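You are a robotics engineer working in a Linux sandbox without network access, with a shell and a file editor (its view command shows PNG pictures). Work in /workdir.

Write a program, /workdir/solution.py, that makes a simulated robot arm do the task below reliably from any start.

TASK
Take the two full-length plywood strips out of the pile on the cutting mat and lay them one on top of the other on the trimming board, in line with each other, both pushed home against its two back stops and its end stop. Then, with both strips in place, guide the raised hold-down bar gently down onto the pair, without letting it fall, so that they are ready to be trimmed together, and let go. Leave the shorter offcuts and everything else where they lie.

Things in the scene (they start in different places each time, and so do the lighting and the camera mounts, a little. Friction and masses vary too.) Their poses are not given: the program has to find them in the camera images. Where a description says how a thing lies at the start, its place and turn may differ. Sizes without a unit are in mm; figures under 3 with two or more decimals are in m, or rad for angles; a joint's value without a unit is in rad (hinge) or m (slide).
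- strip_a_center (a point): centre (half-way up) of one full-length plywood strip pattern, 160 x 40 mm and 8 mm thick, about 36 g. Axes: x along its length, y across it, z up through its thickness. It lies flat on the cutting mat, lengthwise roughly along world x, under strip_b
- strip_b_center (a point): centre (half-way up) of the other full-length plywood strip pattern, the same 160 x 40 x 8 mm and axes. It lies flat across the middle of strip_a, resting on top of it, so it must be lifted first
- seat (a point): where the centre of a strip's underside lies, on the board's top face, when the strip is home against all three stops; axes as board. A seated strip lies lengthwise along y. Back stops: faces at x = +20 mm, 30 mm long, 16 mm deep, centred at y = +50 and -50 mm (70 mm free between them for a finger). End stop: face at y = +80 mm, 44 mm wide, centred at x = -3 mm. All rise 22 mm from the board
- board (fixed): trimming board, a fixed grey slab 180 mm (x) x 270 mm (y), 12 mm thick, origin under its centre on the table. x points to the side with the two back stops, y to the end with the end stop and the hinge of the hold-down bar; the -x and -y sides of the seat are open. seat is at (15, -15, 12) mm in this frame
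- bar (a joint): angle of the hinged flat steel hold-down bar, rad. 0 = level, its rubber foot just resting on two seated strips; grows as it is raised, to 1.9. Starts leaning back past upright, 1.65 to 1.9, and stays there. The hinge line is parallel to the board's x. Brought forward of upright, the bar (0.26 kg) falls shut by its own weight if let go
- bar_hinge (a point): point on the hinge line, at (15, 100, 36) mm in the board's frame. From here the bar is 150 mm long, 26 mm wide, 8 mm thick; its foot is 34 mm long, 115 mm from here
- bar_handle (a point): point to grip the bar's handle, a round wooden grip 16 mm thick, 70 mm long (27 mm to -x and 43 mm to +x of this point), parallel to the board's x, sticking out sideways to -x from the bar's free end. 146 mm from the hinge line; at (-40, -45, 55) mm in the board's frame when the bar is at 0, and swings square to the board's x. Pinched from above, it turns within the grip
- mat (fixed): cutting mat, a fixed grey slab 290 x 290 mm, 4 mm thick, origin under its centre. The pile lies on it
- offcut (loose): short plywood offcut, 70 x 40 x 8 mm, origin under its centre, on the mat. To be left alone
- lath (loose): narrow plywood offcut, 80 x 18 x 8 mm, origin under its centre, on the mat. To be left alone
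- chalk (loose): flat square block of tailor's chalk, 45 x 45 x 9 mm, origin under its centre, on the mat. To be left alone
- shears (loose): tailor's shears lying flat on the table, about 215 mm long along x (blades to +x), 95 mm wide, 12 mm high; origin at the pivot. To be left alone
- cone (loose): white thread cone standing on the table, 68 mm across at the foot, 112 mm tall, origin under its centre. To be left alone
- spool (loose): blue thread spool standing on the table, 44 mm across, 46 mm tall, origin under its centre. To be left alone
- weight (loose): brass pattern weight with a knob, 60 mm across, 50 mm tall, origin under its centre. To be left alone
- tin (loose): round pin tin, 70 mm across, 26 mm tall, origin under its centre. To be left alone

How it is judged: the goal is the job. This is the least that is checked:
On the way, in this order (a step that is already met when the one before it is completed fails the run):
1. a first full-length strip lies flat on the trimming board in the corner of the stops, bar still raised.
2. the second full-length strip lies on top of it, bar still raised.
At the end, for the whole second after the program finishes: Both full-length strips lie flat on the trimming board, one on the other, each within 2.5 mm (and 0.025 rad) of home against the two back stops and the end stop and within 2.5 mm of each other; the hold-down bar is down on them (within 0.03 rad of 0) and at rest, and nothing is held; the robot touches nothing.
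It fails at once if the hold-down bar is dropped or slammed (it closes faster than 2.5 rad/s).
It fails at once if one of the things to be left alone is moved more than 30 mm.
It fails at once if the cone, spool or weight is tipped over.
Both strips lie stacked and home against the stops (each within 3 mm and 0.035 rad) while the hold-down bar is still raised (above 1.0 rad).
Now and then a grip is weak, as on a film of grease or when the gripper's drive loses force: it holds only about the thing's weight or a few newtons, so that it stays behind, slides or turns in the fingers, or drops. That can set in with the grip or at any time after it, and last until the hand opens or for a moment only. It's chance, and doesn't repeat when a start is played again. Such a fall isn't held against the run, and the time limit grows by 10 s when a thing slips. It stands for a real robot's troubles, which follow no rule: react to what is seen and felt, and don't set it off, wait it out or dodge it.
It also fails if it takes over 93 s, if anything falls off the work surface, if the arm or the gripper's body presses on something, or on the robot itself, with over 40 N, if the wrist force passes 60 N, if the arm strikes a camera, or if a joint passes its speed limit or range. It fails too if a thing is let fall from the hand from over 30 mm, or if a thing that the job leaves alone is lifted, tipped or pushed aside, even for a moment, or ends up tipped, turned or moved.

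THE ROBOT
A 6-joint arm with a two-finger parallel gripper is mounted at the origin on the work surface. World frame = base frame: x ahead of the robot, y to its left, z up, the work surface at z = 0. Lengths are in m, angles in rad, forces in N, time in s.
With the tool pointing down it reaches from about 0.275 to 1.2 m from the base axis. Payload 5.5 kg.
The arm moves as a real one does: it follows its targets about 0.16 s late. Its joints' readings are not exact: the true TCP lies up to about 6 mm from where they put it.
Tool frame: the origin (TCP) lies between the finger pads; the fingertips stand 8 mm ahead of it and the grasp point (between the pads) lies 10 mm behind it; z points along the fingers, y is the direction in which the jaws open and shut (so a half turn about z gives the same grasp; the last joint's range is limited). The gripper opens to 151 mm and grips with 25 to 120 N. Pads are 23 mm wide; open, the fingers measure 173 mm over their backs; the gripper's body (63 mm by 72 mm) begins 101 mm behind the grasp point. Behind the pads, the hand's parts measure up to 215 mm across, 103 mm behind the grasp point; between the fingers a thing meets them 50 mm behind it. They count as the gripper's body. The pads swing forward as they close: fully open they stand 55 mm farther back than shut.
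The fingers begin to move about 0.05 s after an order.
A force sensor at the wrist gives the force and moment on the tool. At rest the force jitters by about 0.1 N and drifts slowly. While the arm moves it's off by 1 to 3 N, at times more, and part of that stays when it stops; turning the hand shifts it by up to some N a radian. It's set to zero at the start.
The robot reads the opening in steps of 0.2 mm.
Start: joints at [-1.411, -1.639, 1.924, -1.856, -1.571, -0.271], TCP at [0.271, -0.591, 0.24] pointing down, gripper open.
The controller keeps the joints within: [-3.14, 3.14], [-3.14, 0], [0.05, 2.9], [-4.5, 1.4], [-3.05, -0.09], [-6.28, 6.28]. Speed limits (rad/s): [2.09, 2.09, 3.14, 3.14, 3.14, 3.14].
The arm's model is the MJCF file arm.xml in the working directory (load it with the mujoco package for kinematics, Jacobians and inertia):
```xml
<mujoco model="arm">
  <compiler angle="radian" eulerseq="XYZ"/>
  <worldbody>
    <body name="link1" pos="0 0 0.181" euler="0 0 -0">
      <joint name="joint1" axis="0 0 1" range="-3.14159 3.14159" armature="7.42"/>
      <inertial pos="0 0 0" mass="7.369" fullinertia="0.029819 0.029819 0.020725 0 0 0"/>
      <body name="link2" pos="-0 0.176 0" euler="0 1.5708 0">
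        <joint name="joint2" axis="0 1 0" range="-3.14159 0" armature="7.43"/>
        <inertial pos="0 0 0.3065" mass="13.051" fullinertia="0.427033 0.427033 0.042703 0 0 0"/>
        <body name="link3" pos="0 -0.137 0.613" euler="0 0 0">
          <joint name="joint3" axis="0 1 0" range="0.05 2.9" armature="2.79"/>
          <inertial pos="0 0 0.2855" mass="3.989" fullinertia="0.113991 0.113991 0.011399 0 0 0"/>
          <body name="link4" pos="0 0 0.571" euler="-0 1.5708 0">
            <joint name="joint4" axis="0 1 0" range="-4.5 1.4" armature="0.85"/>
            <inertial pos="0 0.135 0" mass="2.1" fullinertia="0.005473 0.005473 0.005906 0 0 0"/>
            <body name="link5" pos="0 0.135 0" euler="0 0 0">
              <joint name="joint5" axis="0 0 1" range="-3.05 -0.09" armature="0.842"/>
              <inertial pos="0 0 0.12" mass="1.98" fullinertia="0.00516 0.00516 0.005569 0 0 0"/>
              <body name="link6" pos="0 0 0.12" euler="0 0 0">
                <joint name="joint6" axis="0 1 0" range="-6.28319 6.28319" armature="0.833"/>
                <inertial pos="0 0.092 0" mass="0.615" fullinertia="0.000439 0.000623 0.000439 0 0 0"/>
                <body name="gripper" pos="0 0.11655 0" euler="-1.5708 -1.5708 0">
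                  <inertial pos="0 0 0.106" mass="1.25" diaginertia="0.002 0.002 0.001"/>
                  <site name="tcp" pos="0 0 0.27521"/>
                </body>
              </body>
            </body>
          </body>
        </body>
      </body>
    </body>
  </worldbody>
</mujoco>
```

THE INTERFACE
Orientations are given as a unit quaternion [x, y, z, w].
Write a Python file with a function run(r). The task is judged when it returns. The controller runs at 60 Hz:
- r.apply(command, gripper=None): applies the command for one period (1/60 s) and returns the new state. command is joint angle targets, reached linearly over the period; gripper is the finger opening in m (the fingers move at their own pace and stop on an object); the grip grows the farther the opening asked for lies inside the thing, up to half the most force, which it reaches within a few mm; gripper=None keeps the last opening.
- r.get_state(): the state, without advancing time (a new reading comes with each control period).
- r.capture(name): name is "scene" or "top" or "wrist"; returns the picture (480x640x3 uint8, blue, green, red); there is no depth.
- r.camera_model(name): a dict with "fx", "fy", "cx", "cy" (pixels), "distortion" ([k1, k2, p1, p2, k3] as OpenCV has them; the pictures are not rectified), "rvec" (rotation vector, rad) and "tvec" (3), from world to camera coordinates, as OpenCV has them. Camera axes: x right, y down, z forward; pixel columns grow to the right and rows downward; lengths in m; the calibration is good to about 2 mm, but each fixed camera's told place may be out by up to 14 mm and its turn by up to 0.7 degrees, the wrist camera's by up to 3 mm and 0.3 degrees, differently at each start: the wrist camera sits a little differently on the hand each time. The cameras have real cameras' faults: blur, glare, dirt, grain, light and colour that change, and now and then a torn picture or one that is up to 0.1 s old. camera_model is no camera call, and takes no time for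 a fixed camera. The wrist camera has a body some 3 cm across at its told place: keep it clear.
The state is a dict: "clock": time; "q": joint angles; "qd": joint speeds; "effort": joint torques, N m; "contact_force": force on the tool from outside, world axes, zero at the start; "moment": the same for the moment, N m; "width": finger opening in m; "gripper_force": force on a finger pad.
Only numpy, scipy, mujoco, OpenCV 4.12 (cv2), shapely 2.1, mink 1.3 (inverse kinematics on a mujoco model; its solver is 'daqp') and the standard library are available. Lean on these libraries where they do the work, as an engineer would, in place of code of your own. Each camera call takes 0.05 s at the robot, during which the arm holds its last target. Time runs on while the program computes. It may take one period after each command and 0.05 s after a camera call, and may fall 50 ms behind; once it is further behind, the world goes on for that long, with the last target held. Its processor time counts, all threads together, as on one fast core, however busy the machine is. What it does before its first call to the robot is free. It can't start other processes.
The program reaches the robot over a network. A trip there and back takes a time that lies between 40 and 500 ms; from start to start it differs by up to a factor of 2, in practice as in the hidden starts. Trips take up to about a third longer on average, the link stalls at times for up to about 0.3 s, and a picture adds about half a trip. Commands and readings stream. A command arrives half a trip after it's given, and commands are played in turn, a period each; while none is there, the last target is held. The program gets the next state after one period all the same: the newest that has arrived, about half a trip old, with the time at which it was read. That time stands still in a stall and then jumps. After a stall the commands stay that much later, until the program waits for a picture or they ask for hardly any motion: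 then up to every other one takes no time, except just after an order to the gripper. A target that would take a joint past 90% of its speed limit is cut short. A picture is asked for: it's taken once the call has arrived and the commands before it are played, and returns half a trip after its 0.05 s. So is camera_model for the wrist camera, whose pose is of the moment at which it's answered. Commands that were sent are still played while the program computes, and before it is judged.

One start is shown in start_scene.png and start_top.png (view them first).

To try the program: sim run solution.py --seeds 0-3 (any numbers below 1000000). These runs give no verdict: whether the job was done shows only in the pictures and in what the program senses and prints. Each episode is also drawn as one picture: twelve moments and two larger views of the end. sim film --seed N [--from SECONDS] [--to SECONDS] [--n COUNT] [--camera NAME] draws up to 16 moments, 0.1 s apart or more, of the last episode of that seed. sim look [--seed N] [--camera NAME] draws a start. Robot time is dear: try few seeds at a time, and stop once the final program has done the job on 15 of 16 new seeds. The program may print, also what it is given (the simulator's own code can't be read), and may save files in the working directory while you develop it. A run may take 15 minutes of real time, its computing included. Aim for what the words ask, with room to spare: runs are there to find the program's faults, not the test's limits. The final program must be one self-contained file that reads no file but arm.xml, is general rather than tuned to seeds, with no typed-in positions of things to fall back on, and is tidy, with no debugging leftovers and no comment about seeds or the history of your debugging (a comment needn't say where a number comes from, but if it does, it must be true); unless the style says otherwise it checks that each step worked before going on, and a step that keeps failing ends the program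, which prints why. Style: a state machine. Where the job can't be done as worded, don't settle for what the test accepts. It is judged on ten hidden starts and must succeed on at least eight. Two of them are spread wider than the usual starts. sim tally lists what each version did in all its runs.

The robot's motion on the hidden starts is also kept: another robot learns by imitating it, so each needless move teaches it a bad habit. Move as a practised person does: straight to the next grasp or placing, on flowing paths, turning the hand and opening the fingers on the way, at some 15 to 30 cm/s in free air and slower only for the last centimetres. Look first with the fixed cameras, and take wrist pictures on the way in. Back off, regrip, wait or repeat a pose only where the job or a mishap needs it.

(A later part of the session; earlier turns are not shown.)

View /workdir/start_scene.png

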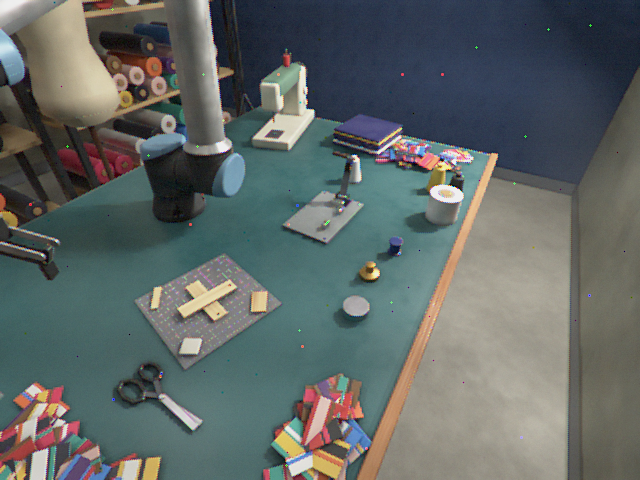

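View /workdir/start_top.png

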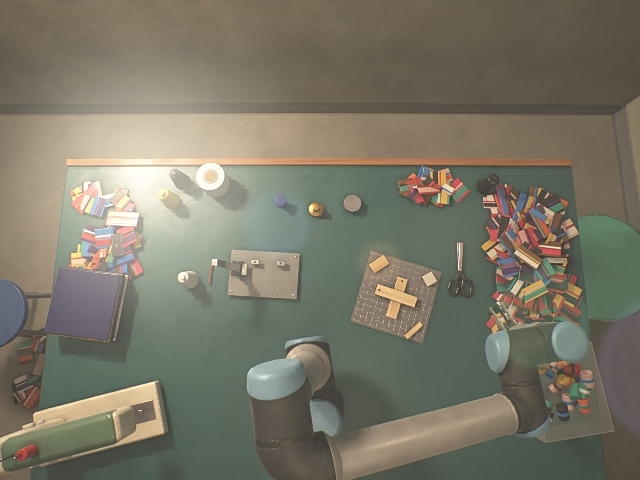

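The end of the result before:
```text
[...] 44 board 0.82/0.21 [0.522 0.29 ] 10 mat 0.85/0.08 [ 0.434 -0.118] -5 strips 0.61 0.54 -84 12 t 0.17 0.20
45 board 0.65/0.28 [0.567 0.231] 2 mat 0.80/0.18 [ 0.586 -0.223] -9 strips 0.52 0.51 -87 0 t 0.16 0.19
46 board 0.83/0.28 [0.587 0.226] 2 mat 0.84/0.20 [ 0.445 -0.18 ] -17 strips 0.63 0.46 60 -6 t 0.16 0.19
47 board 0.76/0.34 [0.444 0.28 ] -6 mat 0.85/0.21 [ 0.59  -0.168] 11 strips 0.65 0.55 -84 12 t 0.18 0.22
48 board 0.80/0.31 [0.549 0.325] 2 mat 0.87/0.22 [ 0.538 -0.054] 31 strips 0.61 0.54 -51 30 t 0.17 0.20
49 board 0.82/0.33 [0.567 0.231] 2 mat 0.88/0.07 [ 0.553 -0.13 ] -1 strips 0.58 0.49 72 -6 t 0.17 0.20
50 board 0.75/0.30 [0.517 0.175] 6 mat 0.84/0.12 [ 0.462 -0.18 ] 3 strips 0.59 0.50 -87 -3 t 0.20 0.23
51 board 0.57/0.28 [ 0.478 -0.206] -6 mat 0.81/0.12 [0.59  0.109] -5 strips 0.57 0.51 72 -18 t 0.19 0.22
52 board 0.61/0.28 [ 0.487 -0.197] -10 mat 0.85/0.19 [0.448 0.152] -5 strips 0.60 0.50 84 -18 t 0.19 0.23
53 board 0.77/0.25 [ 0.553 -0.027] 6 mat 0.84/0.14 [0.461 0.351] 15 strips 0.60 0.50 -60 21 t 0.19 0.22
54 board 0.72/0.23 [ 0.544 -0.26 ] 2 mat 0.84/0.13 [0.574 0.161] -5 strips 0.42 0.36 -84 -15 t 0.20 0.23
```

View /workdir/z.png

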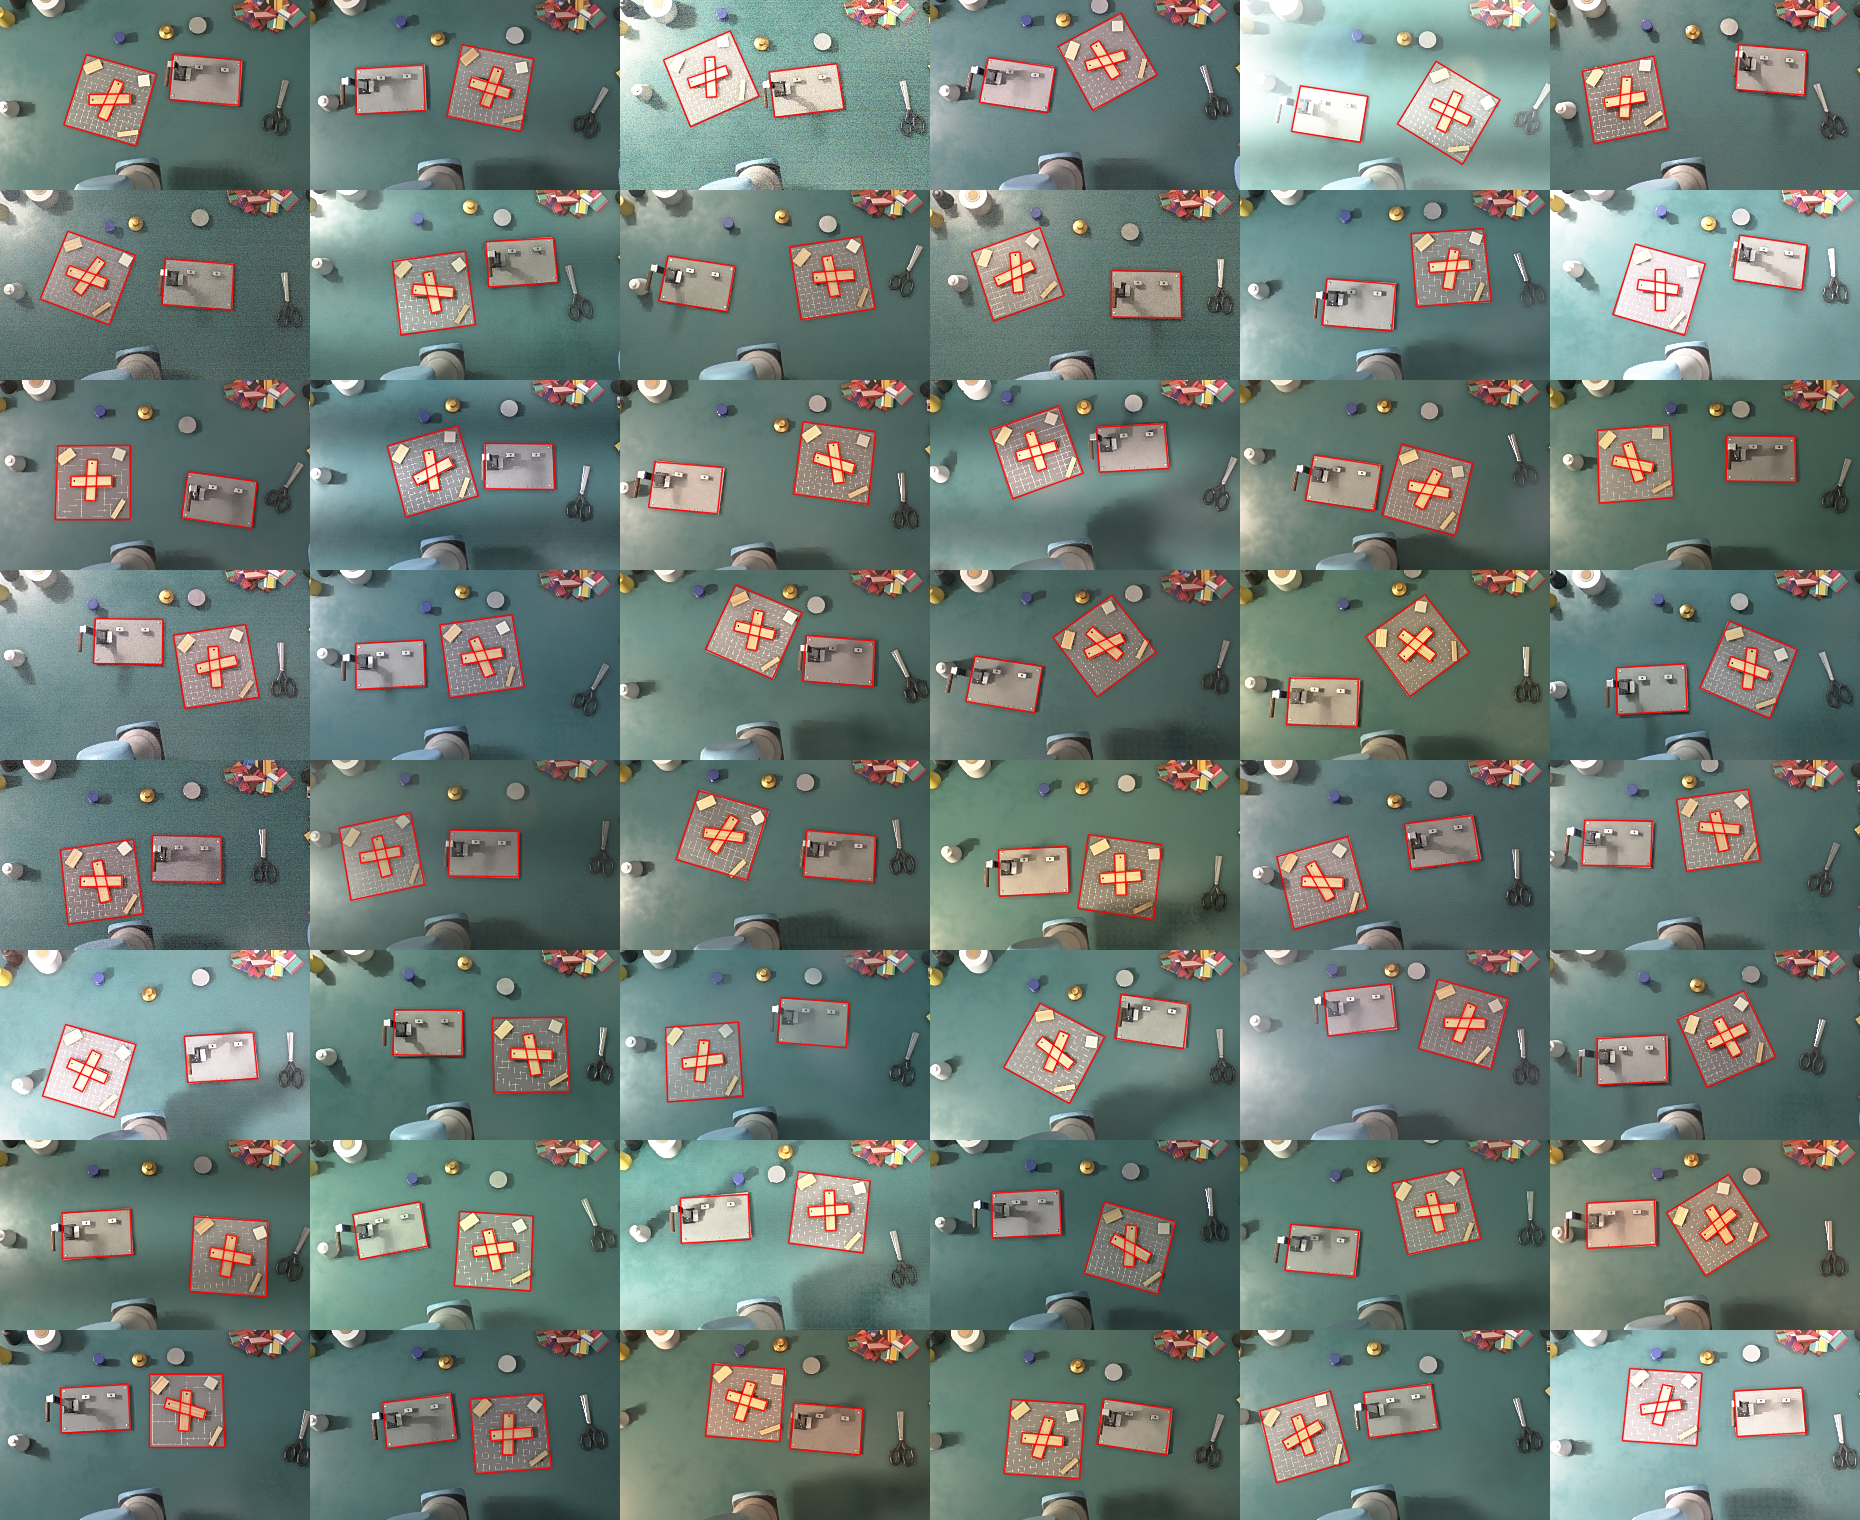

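```bash
cd /workdir; cat > head.py <<'E'
import mujoco, mink
DT=1/60
class Arm:
    def __init__(s,r):
        s.r=r; s.model=mujoco.MjModel.from_xml_path('arm.xml'); s.cfg=mink.Configuration(s.model); s.data=mujoco.MjData(s.model)
        s.task=mink.FrameTask('tcp','site',1.0,0.3)
        s.state=r.get_state(); s.cfg.update(s.state['q']); p,R=s.fk(s.state['q']); s.pose=np.r_[p,np.arctan2(R[1,0],R[0,0])]; s.log=[]; s.w=None; s.pics=[]
    def fk(s,q):
        s.data.qpos[:]=q; mujoco.mj_kinematics(s.model,s.data); return s.data.site_xpos[0].copy(),s.data.site_xmat[0].reshape(3,3).copy()
    def step(s,pose,w=None):
        s.pose=np.array(pose,float)
        if w is not None: s.w=w
        s.task.set_target(mink.SE3.from_rotation_and_translation(mink.SO3.from_matrix(rotz(pose[3])@np.diag([1.,-1,-1])),s.pose[:3]))
        for _ in range(2): s.cfg.integrate_inplace(mink.solve_ik(s.cfg,[s.task],1.,'daqp',damping=1e-9,limits=[]),1.)
        s.state=s.r.apply(s.cfg.q,s.w); st=s.state
        s.log.append(np.r_[st['clock'],s.pose,s.fk(st['q'])[0],st['contact_force'],st['moment'],st['width'],st['gripper_force'],s.w or .151])
    def go(s,p,v=.25,w=None):
        a=s.pose.copy(); p=np.array(p); T=max(np.linalg.norm((p-a)*[1,1,1,.15])/v*1.5,.4); n=int(T/DT)
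        for i in range(1,n+1): u=i/n; s.step(a+(p-a)*u*u*(3-2*u),w)
    def wait(s,t,w=None):
        for _ in range(int(t/DT)): s.step(s.pose,w)
    def pic(s,tag):
        t=s.state['clock']; im=s.r.capture('wrist'); st=s.r.get_state(); m=s.r.camera_model('wrist'); s.pics.append((tag,im,st,m,t)); return im,m
    def touch(s,d,v,th,dist):
        f0=np.mean([l[8:11] for l in s.log[-6:]],0); d=np.array(d,float)
        for i in range(int(dist/v/DT)):
            s.step(s.pose+np.r_[d,0]*v*DT)
            if -(s.state['contact_force']-f0)@d>th: return s.fk(s.state['q'])[0]
def coarse(r):
    im=r.capture('top'); m=r.camera_model('top')
    f=cv2.GaussianBlur(im.astype(np.float32),(0,0),0.9)
    p,org=plan(f[...,2].copy(),m,(.55,0),(.35,.65),.012,.005)
    b=rects(p,org,.005,(.18,.27),np.radians(np.arange(-90,90,4)),2)[0]
    mt=rects(p,org,.005,(.29,.29),np.radians(np.arange(-45,45,4)),2)[0]
    p,org=plan(f[...,2]+f[...,1]*.5-f[...,0]*.75,m,mt[1],(.16,.16),.016,.004)
    S=rects(p,org,.004,(.16,.04),np.radians(np.arange(-90,90,3)),2)
    s1=S[0]; s2=[o for o in S if abs(np.sin(o[2]-s1[2]))>.5][0]
    if abs(s1[2])<abs(s2[2]): s1,s2=s2,s1
    return b,s1,s2,im,m
E
cat > body1.py <<'E'
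import os
def run(r):
    A=Arm(r); b,sb,sa,im,m=coarse(r); print(b,sb,sa)
    try:
        yaw=sb[2]%np.pi-np.pi
        A.go(np.r_[sb[1],.24,yaw],w=.06); A.go(np.r_[sb[1],.10,yaw]); A.wait(.4); im1,m1=A.pic('pile')
        f=cv2.GaussianBlur(im1.astype(np.float32),(0,0),0.9)
        p,org=plan(f[...,2]+f[...,1]*.5-f[...,0]*.75,m1,sb[1],(.12,.12),.02,.001)
        s=rects(p,org,.001,(.16,.04),yaw+np.radians(np.arange(-4,5,1)),2)[0]; print(s)
        A.go(np.r_[s[1],.035,s[2]]); A.wait(.3); A.pic('low')
        c=A.touch([0,0,-1],.01,4,.03); print('touch w60',c,A.pose); A.wait(.25)
        A.go(np.r_[s[1],c[2]+.006,s[2]],w=.048); A.wait(.3)
        c=A.touch([0,0,-1],.01,4,.03); print('touch w48',c,A.pose)
        A.go(np.r_[s[1],c[2]+.003,s[2]]); A.wait(.6,w=.034); A.pic('grip')
        A.go(np.r_[s[1],.24,s[2]]); seat=b[1]+rotz(b[2])[:2,:2]@[.0,-.03]; yaw=b[2]-np.pi/2
        A.go(np.r_[seat,.24,yaw]); A.go(np.r_[seat,.15,yaw]); A.wait(.3); A.pic('b15'); A.go(np.r_[seat,.08,yaw]); A.wait(.3); A.pic('b08')
        seat=b[1]+rotz(b[2])[:2,:2]@[-.015,-.04]
        A.go(np.r_[seat,.035,yaw]); A.wait(.2)
        c=A.touch([0,0,-1],.01,4,.03); print('touch board',c,A.pose); A.wait(.2); A.go(np.r_[seat,c[2]+.001,yaw]); A.wait(.3)
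        for d in (rotz(b[2])[:,0],rotz(b[2])[:,1]):
            c=A.touch(d,.015,5,.06); print('touch',c,A.pose); A.wait(.25)
            A.go(np.r_[c-d*.0005,yaw]); A.wait(.3)
        A.pic('home'); A.wait(.5,w=.06); A.go(A.pose+[0,0,.07,0]); A.wait(.3); A.pic('after')
        A.go(np.r_[A.pose[:2],.25,yaw]);h=b[1]+rotz(b[2])[:2,:2]@[-.04,.145]
        A.go(np.r_[h,.25,b[2]-np.pi],w=.05); A.wait(.3); A.pic('handle')
    finally:
        pickle.dump(dict(log=np.array(A.log),pics=A.pics,b=b,sb=sb,sa=sa,top=(im,m)),open('/workdir/data/p1_%d.pkl'%int(b[1][0]*1000),'wb'))
E
(sed '/^if __name__/,$d' coarse.py; cat head.py body1.py) > probe1.py; time sim run probe1.py --seeds 10-11; ls data pics
```

```text
seed 10: stopped at 9.20 s: the force at the wrist passed 60 N (9.2 s, 0.14 s of it while the program computed)
  peaks (forces smoothed over 0.04 s; joint_speed as a share of its limit): {'wrist_N': 63.12, 'joint_speed': 0.21}
  printed:
    (0.8223812580108643, array([0.51908152, 0.2320028 ]), np.float64(-0.10471975511965978)) (0.6246925592422485, array([ 0.61967937, -0.1149728 ]), np.float64(-1.2042771838760873)) (0.5550660490989685, array([ 0.62113854, -0.11575778]), np.float64(0.5759586531581288))
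    (0.6562948226928711, array([ 0.62259389, -0.1219014 ]), np.float64(-1.239183768915974))
    touch w60 [ 0.62259086 -0.12189655  0.01032841] [ 0.62259389 -0.1219014   0.00766667 -1.23918377]
seed 11: stopped at 8.07 s: the force at the wrist passed 60 N (8.07 s, 0.14 s of it while the program computed)
  peaks (forces smoothed over 0.04 s; joint_speed as a share of its limit): {'wrist_N': 60.42, 'joint_speed': 0.28}
  printed:
    (0.676910400390625, array([0.42015197, 0.24742825]), np.float64(-0.10471975511965978)) (0.47914838790893555, array([ 0.42128782, -0.22783024]), np.float64(1.0995574287564276)) (0.4112679362297058, array([ 0.42666781, -0.22608217]), np.float64(-0.47123889803846897))
    (0.6916736364364624, array([ 0.43244557, -0.22548402]), np.float64(-2.0245819323134224))
    touch w60 [ 0.43241459 -0.22549346  0.01057444] [ 0.43244557 -0.22548402  0.0085     -2.02458193]
seed 10 drawn, picture: /workdir/pics/film_6_10.png
seed 11 drawn, picture: /workdir/pics/film_6_11.png
2 run
data:
p0_0_1134.pkl
p0_1_1133.pkl
p0_2_1138.pkl
p0_3_1129.pkl
p1_420.pkl
p1_519.pkl

pics:
film_6_10.png
film_6_11.png
look_1.png
look_10.png
look_11.png
look_12.png
look_13.png
look_14.png
look_15.png
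look_2.png
look_3.png
look_4.png
look_5.png
look_6.png
look_7.png
look_8.png
look_9.png

real	0m30.814s
user	0m0.028s
sys	0m0.014s
```

```bash
cd /workdir; python -c "
import pickle,numpy as np,cv2
np.set_printoptions(precision=2,suppress=True,linewidth=200)
T=[]
for k in (519,420):
  D=pickle.load(open('data/p1_%d.pkl'%k,'rb'));L=D['log']
  for l in L[-32:]: print('%.3f cmd %.2f act %.2f'%(l[0],l[3]*1e3,l[7]*1e3),l[8:14],l[14]*1e3)
  T.append(cv2.hconcat([p[1] for p in D['pics']]))
  print([(p[4],p[2]['clock']) for p in D['pics']])
  print(np.c_[L[:200:6,0],L[:200:6,2]*1e3,L[:200:6,6]*1e3,L[:200:6,8:11],L[:200:6,14]*1e3])
cv2.imwrite('z.png',cv2.vconcat(T))
"
```

View /workdir/z.png

```text
8.642 cmd 9.50 act 12.14 [-0.29  0.26  0.78 -0.02  0.02 -0.01] 60.023
8.658 cmd 9.33 act 11.99 [-0.23  0.02  0.57 -0.01  0.03 -0.01] 60.023
8.675 cmd 9.17 act 11.81 [-0.02  0.13  0.36 -0.01  0.02 -0.  ] 60.023
8.692 cmd 9.00 act 11.63 [-0.17  0.34  0.5  -0.01  0.01 -0.  ] 60.023
8.700 cmd 8.83 act 11.55 [-0.22  0.07  0.17 -0.01  0.02 -0.  ] 60.023
8.725 cmd 8.67 act 11.32 [-0.26 -0.    0.26 -0.02  0.02 -0.  ] 60.023
8.742 cmd 8.50 act 11.15 [-0.29  0.07  0.03 -0.02  0.02 -0.01] 60.023
8.758 cmd 8.33 act 10.98 [-0.38  0.12  0.25 -0.02  0.02 -0.  ] 60.023
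8.775 cmd 8.17 act 10.80 [-0.21  0.1   0.09 -0.02  0.02 -0.  ] 60.023
8.792 cmd 8.00 act 10.66 [-0.19  0.11 -0.24 -0.02  0.01 -0.  ] 60.023
8.808 cmd 7.83 act 10.49 [-0.48 -0.05 -0.11 -0.01  0.02  0.  ] 60.023
8.825 cmd 7.67 act 10.33 [-2.61  1.15  9.57  0.34  1.19 -0.06] 60.023
8.842 cmd 7.67 act 10.23 [-5.71  3.   15.5   1.01  2.49 -0.14] 60.023
8.858 cmd 7.67 act 10.22 [-6.59  3.31 19.51  1.13  3.14 -0.17] 60.023
8.875 cmd 7.67 act 10.18 [-7.64  3.78 22.21  1.21  3.55 -0.17] 60.023
8.892 cmd 7.67 act 10.13 [-8.81  4.24 25.18  1.38  4.06 -0.2 ] 60.023
8.908 cmd 7.67 act 10.14 [-9.88  4.42 28.49  1.51  4.55 -0.21] 60.023
8.925 cmd 7.67 act 10.08 [-10.65   5.17  31.46   1.65   5.06  -0.24] 60.023
8.942 cmd 7.67 act 10.07 [-11.78   5.53  35.03   1.79   5.57  -0.25] 60.023
8.950 cmd 7.67 act 10.05 [-12.13   5.69  36.25   1.86   5.81  -0.26] 60.023
8.975 cmd 7.67 act 9.99 [-13.74   6.29  41.19   2.08   6.57  -0.29] 60.023
8.983 cmd 7.67 act 10.02 [-14.03   6.69  42.73   2.13   6.81  -0.3 ] 60.023
9.008 cmd 7.67 act 9.97 [-15.28   7.31  46.45   2.28   7.37  -0.32] 60.023
9.025 cmd 7.67 act 9.96 [-15.51   7.16  48.     2.32   7.62  -0.32] 60.023
9.042 cmd 7.67 act 9.97 [-15.97   7.47  49.22   2.37   7.81  -0.33] 60.023
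9.058 cmd 7.67 act 9.94 [-16.25   7.39  49.96   2.39   7.95  -0.33] 60.023
9.075 cmd 7.67 act 9.93 [-16.39   7.46  50.62   2.41   8.06  -0.32] 60.023
9.092 cmd 7.71 act 9.88 [-16.61   7.15  51.45   2.43   8.14  -0.33] 60.023
9.100 cmd 7.84 act 9.91 [-17.07   7.25  51.38   2.43   8.18  -0.32] 60.023
9.125 cmd 8.04 act 9.88 [-16.93   7.55  51.98   2.43   8.25  -0.33] 60.023
9.142 cmd 8.31 act 9.92 [-16.8    7.64  52.3    2.44   8.28  -0.32] 60.023
9.158 cmd 8.64 act 9.90 [-17.12   7.53  52.33   2.44   8.33  -0.31] 60.023
[(5.0167, 5.15), (5.9, 6.0333)]
[[   0.27 -590.59 -590.65   -0.1    -0.15    0.11  150.73]
 [   0.36 -589.1  -590.64    0.17    0.02   -0.17  150.73]
 [   0.47 -585.47 -590.26   -0.06   -0.44   -0.36  139.73]
 [   0.56 -579.84 -588.83   -0.52   -0.21   -0.26  126.99]
 [   0.67 -572.33 -585.09   -0.03   -0.51   -0.15  108.08]
 [   0.76 -563.08 -580.15   -0.26   -0.42   -0.18   89.55]
 [   0.87 -552.21 -572.28   -0.17   -0.61   -0.16   71.22]
 [   0.91 -539.85 -568.69   -0.07   -0.32   -0.33   64.46]
 [   1.07 -526.13 -553.93    1.      1.36   -0.12   60.02]
 [   1.17 -511.19 -549.33   -0.81   -1.61    0.14   60.02]
 [   1.26 -495.14 -542.49   -0.6    -0.63    0.3    60.02]
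 [   1.37 -478.12 -529.67   -0.68   -0.45    0.96   60.02]
 [   1.47 -460.27 -515.59   -0.12   -0.7     0.22   60.02]
 [   1.57 -441.7  -500.01   -0.22   -0.53   -0.44   60.02]
 [   1.67 -422.54 -483.41   -0.49    0.54   -0.85   60.02]
 [   1.77 -402.94 -465.87   -0.83    0.11    0.26   60.02]
 [   1.87 -383.01 -447.54   -0.3     0.03   -0.02   60.02]
 [   1.97 -362.89 -428.64   -0.67    0.78   -0.04   60.02]
 [   2.07 -342.7  -409.23    0.05    0.62   -0.33   60.02]
 [   2.17 -322.58 -389.49    0.29   -0.15    0.05   60.02]
 [   2.27 -302.65 -369.47    0.41   -0.03   -0.24   60.02]
 [   2.37 -283.05 -349.32   -0.13   -0.65   -0.19   60.02]
 [   2.47 -263.89 -329.24    0.24    0.15    0.26   60.02]
 [   2.57 -245.32 -309.34   -0.03   -0.78    1.37   60.02]
 [   2.67 -227.47 -289.6    -0.28    0.39   -1.08   60.02]
 [   2.76 -210.45 -271.97   -0.1     0.66   -1.19   60.02]
 [   2.86 -194.4  -253.17    0.32    0.04    0.19   60.02]
 [   2.97 -179.46 -233.57   -0.24    0.36    0.41   60.02]
 [   3.07 -165.74 -216.31    0.34    0.47   -0.23   60.02]
 [   3.17 -153.38 -199.97   -0.61   -0.4    -0.17   60.02]
 [   3.27 -142.51 -184.7     0.4     0.78    0.08   60.02]
 [   3.37 -133.26 -170.6     0.6     0.11   -0.56   60.02]
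 [   3.47 -125.75 -157.81    0.75    0.4    -0.5    60.02]
 [   3.57 -120.12 -146.48    0.45    0.04   -0.69   60.02]]
7.517 cmd 10.33 act 12.42 [-1.51  0.63  0.45 -0.01  0.   -0.01] 60.023
7.533 cmd 10.17 act 12.22 [-1.41  0.77  0.23 -0.02  0.01 -0.02] 60.023
7.550 cmd 10.00 act 12.10 [-1.7   0.72  0.36 -0.01  0.01 -0.02] 60.023
7.567 cmd 9.83 act 11.90 [-1.53  0.73  0.32 -0.    0.01 -0.01] 60.023
7.583 cmd 9.67 act 11.75 [-1.71  0.8   0.19 -0.01  0.   -0.02] 60.023
7.600 cmd 9.50 act 11.56 [-1.57  0.5   0.32 -0.01  0.01 -0.01] 60.023
7.617 cmd 9.33 act 11.39 [-1.42  0.74  0.12 -0.01  0.01 -0.02] 60.023
7.633 cmd 9.17 act 11.26 [-1.75  0.82  0.53 -0.01  0.01 -0.02] 60.023
7.650 cmd 9.00 act 11.06 [-1.32  0.75  0.4  -0.02  0.01 -0.02] 60.023
7.667 cmd 8.83 act 10.89 [-1.5   1.01  0.26 -0.02 -0.   -0.02] 60.023
7.683 cmd 8.67 act 10.73 [-1.39  0.64  0.31 -0.02  0.   -0.02] 60.023
7.700 cmd 8.50 act 10.57 [-3.78  3.33 13.14  1.16  1.21 -0.05] 60.023
7.717 cmd 8.50 act 10.50 [-5.09  4.93 19.1   1.81  2.08 -0.06] 60.023
7.733 cmd 8.50 act 10.48 [-6.27  5.79 22.59  2.26  2.6  -0.07] 60.023
7.750 cmd 8.50 act 10.46 [-6.95  6.12 25.98  2.52  2.94 -0.08] 60.023
7.758 cmd 8.50 act 10.46 [-7.51  6.51 27.84  2.72  3.16 -0.08] 60.023
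7.783 cmd 8.50 act 10.38 [-8.55  7.82 33.34  3.25  3.82 -0.08] 60.023
7.800 cmd 8.50 act 10.39 [-9.55  8.53 37.1   3.59  4.25 -0.08] 60.023
7.817 cmd 8.50 act 10.33 [-10.21   9.14  40.07   3.87   4.61  -0.09] 60.023
7.833 cmd 8.50 act 10.35 [-10.45   9.64  42.41   4.06   4.86  -0.08] 60.023
7.850 cmd 8.50 act 10.35 [-10.95   9.98  43.7    4.21   5.05  -0.09] 60.023
7.867 cmd 8.50 act 10.31 [-11.29  10.04  45.02   4.32   5.21  -0.09] 60.023
7.883 cmd 8.50 act 10.31 [-11.54  10.43  46.26   4.4    5.32  -0.09] 60.023
7.900 cmd 8.50 act 10.34 [-12.03  10.49  47.     4.47   5.42  -0.08] 60.023
7.917 cmd 8.50 act 10.33 [-12.01  10.6   47.47   4.51   5.49  -0.08] 60.023
7.933 cmd 8.50 act 10.28 [-12.21  10.72  48.17   4.56   5.55  -0.09] 60.023
7.950 cmd 8.50 act 10.31 [-12.15  10.87  48.47   4.59   5.58  -0.09] 60.023
7.958 cmd 8.54 act 10.29 [-12.26  10.81  48.39   4.59   5.61  -0.09] 60.023
7.983 cmd 8.66 act 10.31 [-12.39  10.9   48.89   4.62   5.65  -0.08] 60.023
8.000 cmd 8.85 act 10.30 [-12.55  10.83  49.54   4.63   5.67  -0.08] 60.023
8.017 cmd 9.10 act 10.32 [-12.45  10.94  49.41   4.64   5.69  -0.08] 60.023
8.033 cmd 9.41 act 10.35 [-12.71  11.    49.26   4.65   5.7   -0.07] 60.023
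[(3.9667, 4.1), (4.8583, 4.9917)]
[[   0.27 -590.61 -590.6     0.06   -0.07    0.1   150.73]
 [   0.37 -588.33 -590.64    0.23    0.04   -0.    149.58]
 [   0.47 -582.85 -590.1    -0.56   -0.84    0.05  138.77]
 [   0.56 -574.46 -587.92   -0.05   -0.79   -0.1   125.64]
 [   0.67 -563.44 -582.26   -0.22   -0.55   -0.34  106.54]
 [   0.77 -550.08 -574.12    0.02   -0.79   -1.02   86.27]
 [   0.87 -534.65 -563.35   -0.07   -1.24    0.36   69.87]
 [   0.97 -517.44 -550.19   -0.25   -0.41    0.09   60.02]
 [   1.06 -498.75 -536.38   -0.63   -0.14    0.46   60.02]
 [   1.17 -478.84 -518.09   -0.78   -0.43   -0.78   60.02]
 [   1.26 -458.01 -501.18   -1.09    0.5     0.32   60.02]
 [   1.37 -436.55 -479.86   -1.06   -1.44   -0.42   60.02]
 [   1.47 -414.72 -459.18   -0.22   -0.9    -0.65   60.02]
 [   1.57 -392.83 -437.84   -0.56   -0.07    0.53   60.02]
 [   1.67 -371.14 -416.17   -0.93   -0.01    0.41   60.02]
 [   1.77 -349.96 -394.45   -0.69    0.71    1.49   60.02]
 [   1.87 -329.56 -372.76   -1.3     0.46    0.44   60.02]
 [   1.97 -310.22 -351.66   -0.91    0.3    -0.53   60.02]
 [   2.07 -292.24 -331.28   -1.4     0.62   -0.01   60.02]
 [   2.17 -275.89 -311.98   -0.44    0.97   -0.67   60.02]
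 [   2.27 -261.45 -293.99   -1.45    0.98    0.07   60.02]
 [   2.37 -249.22 -277.62   -0.3     1.02    0.1    60.02]
 [   2.47 -239.48 -263.18   -1.27    0.16    0.01   60.02]
 [   2.57 -232.51 -250.88   -1.44    1.19    0.29   60.02]
 [   2.67 -228.6  -241.05   -1.46    1.12    0.59   60.02]
 [   2.77 -227.83 -233.97   -0.98    1.27    0.28   60.02]
 [   2.87 -227.83 -229.9    -1.07    1.19    0.39   60.02]
 [   2.97 -227.83 -228.59   -1.63    0.69    1.99   60.02]
 [   3.07 -227.83 -228.27   -1.37    0.96    2.06   60.02]
 [   3.17 -227.83 -228.29   -1.86    0.52    1.07   60.02]
 [   3.27 -227.83 -228.32   -0.98    0.91    0.3    60.02]
 [   3.37 -227.83 -228.25   -1.55    1.62    0.07   60.02]
 [   3.47 -227.83 -228.15   -1.      0.66    0.88   60.02]
 [   3.57 -227.83 -227.99   -1.22    0.26   -0.7    60.02]]
```

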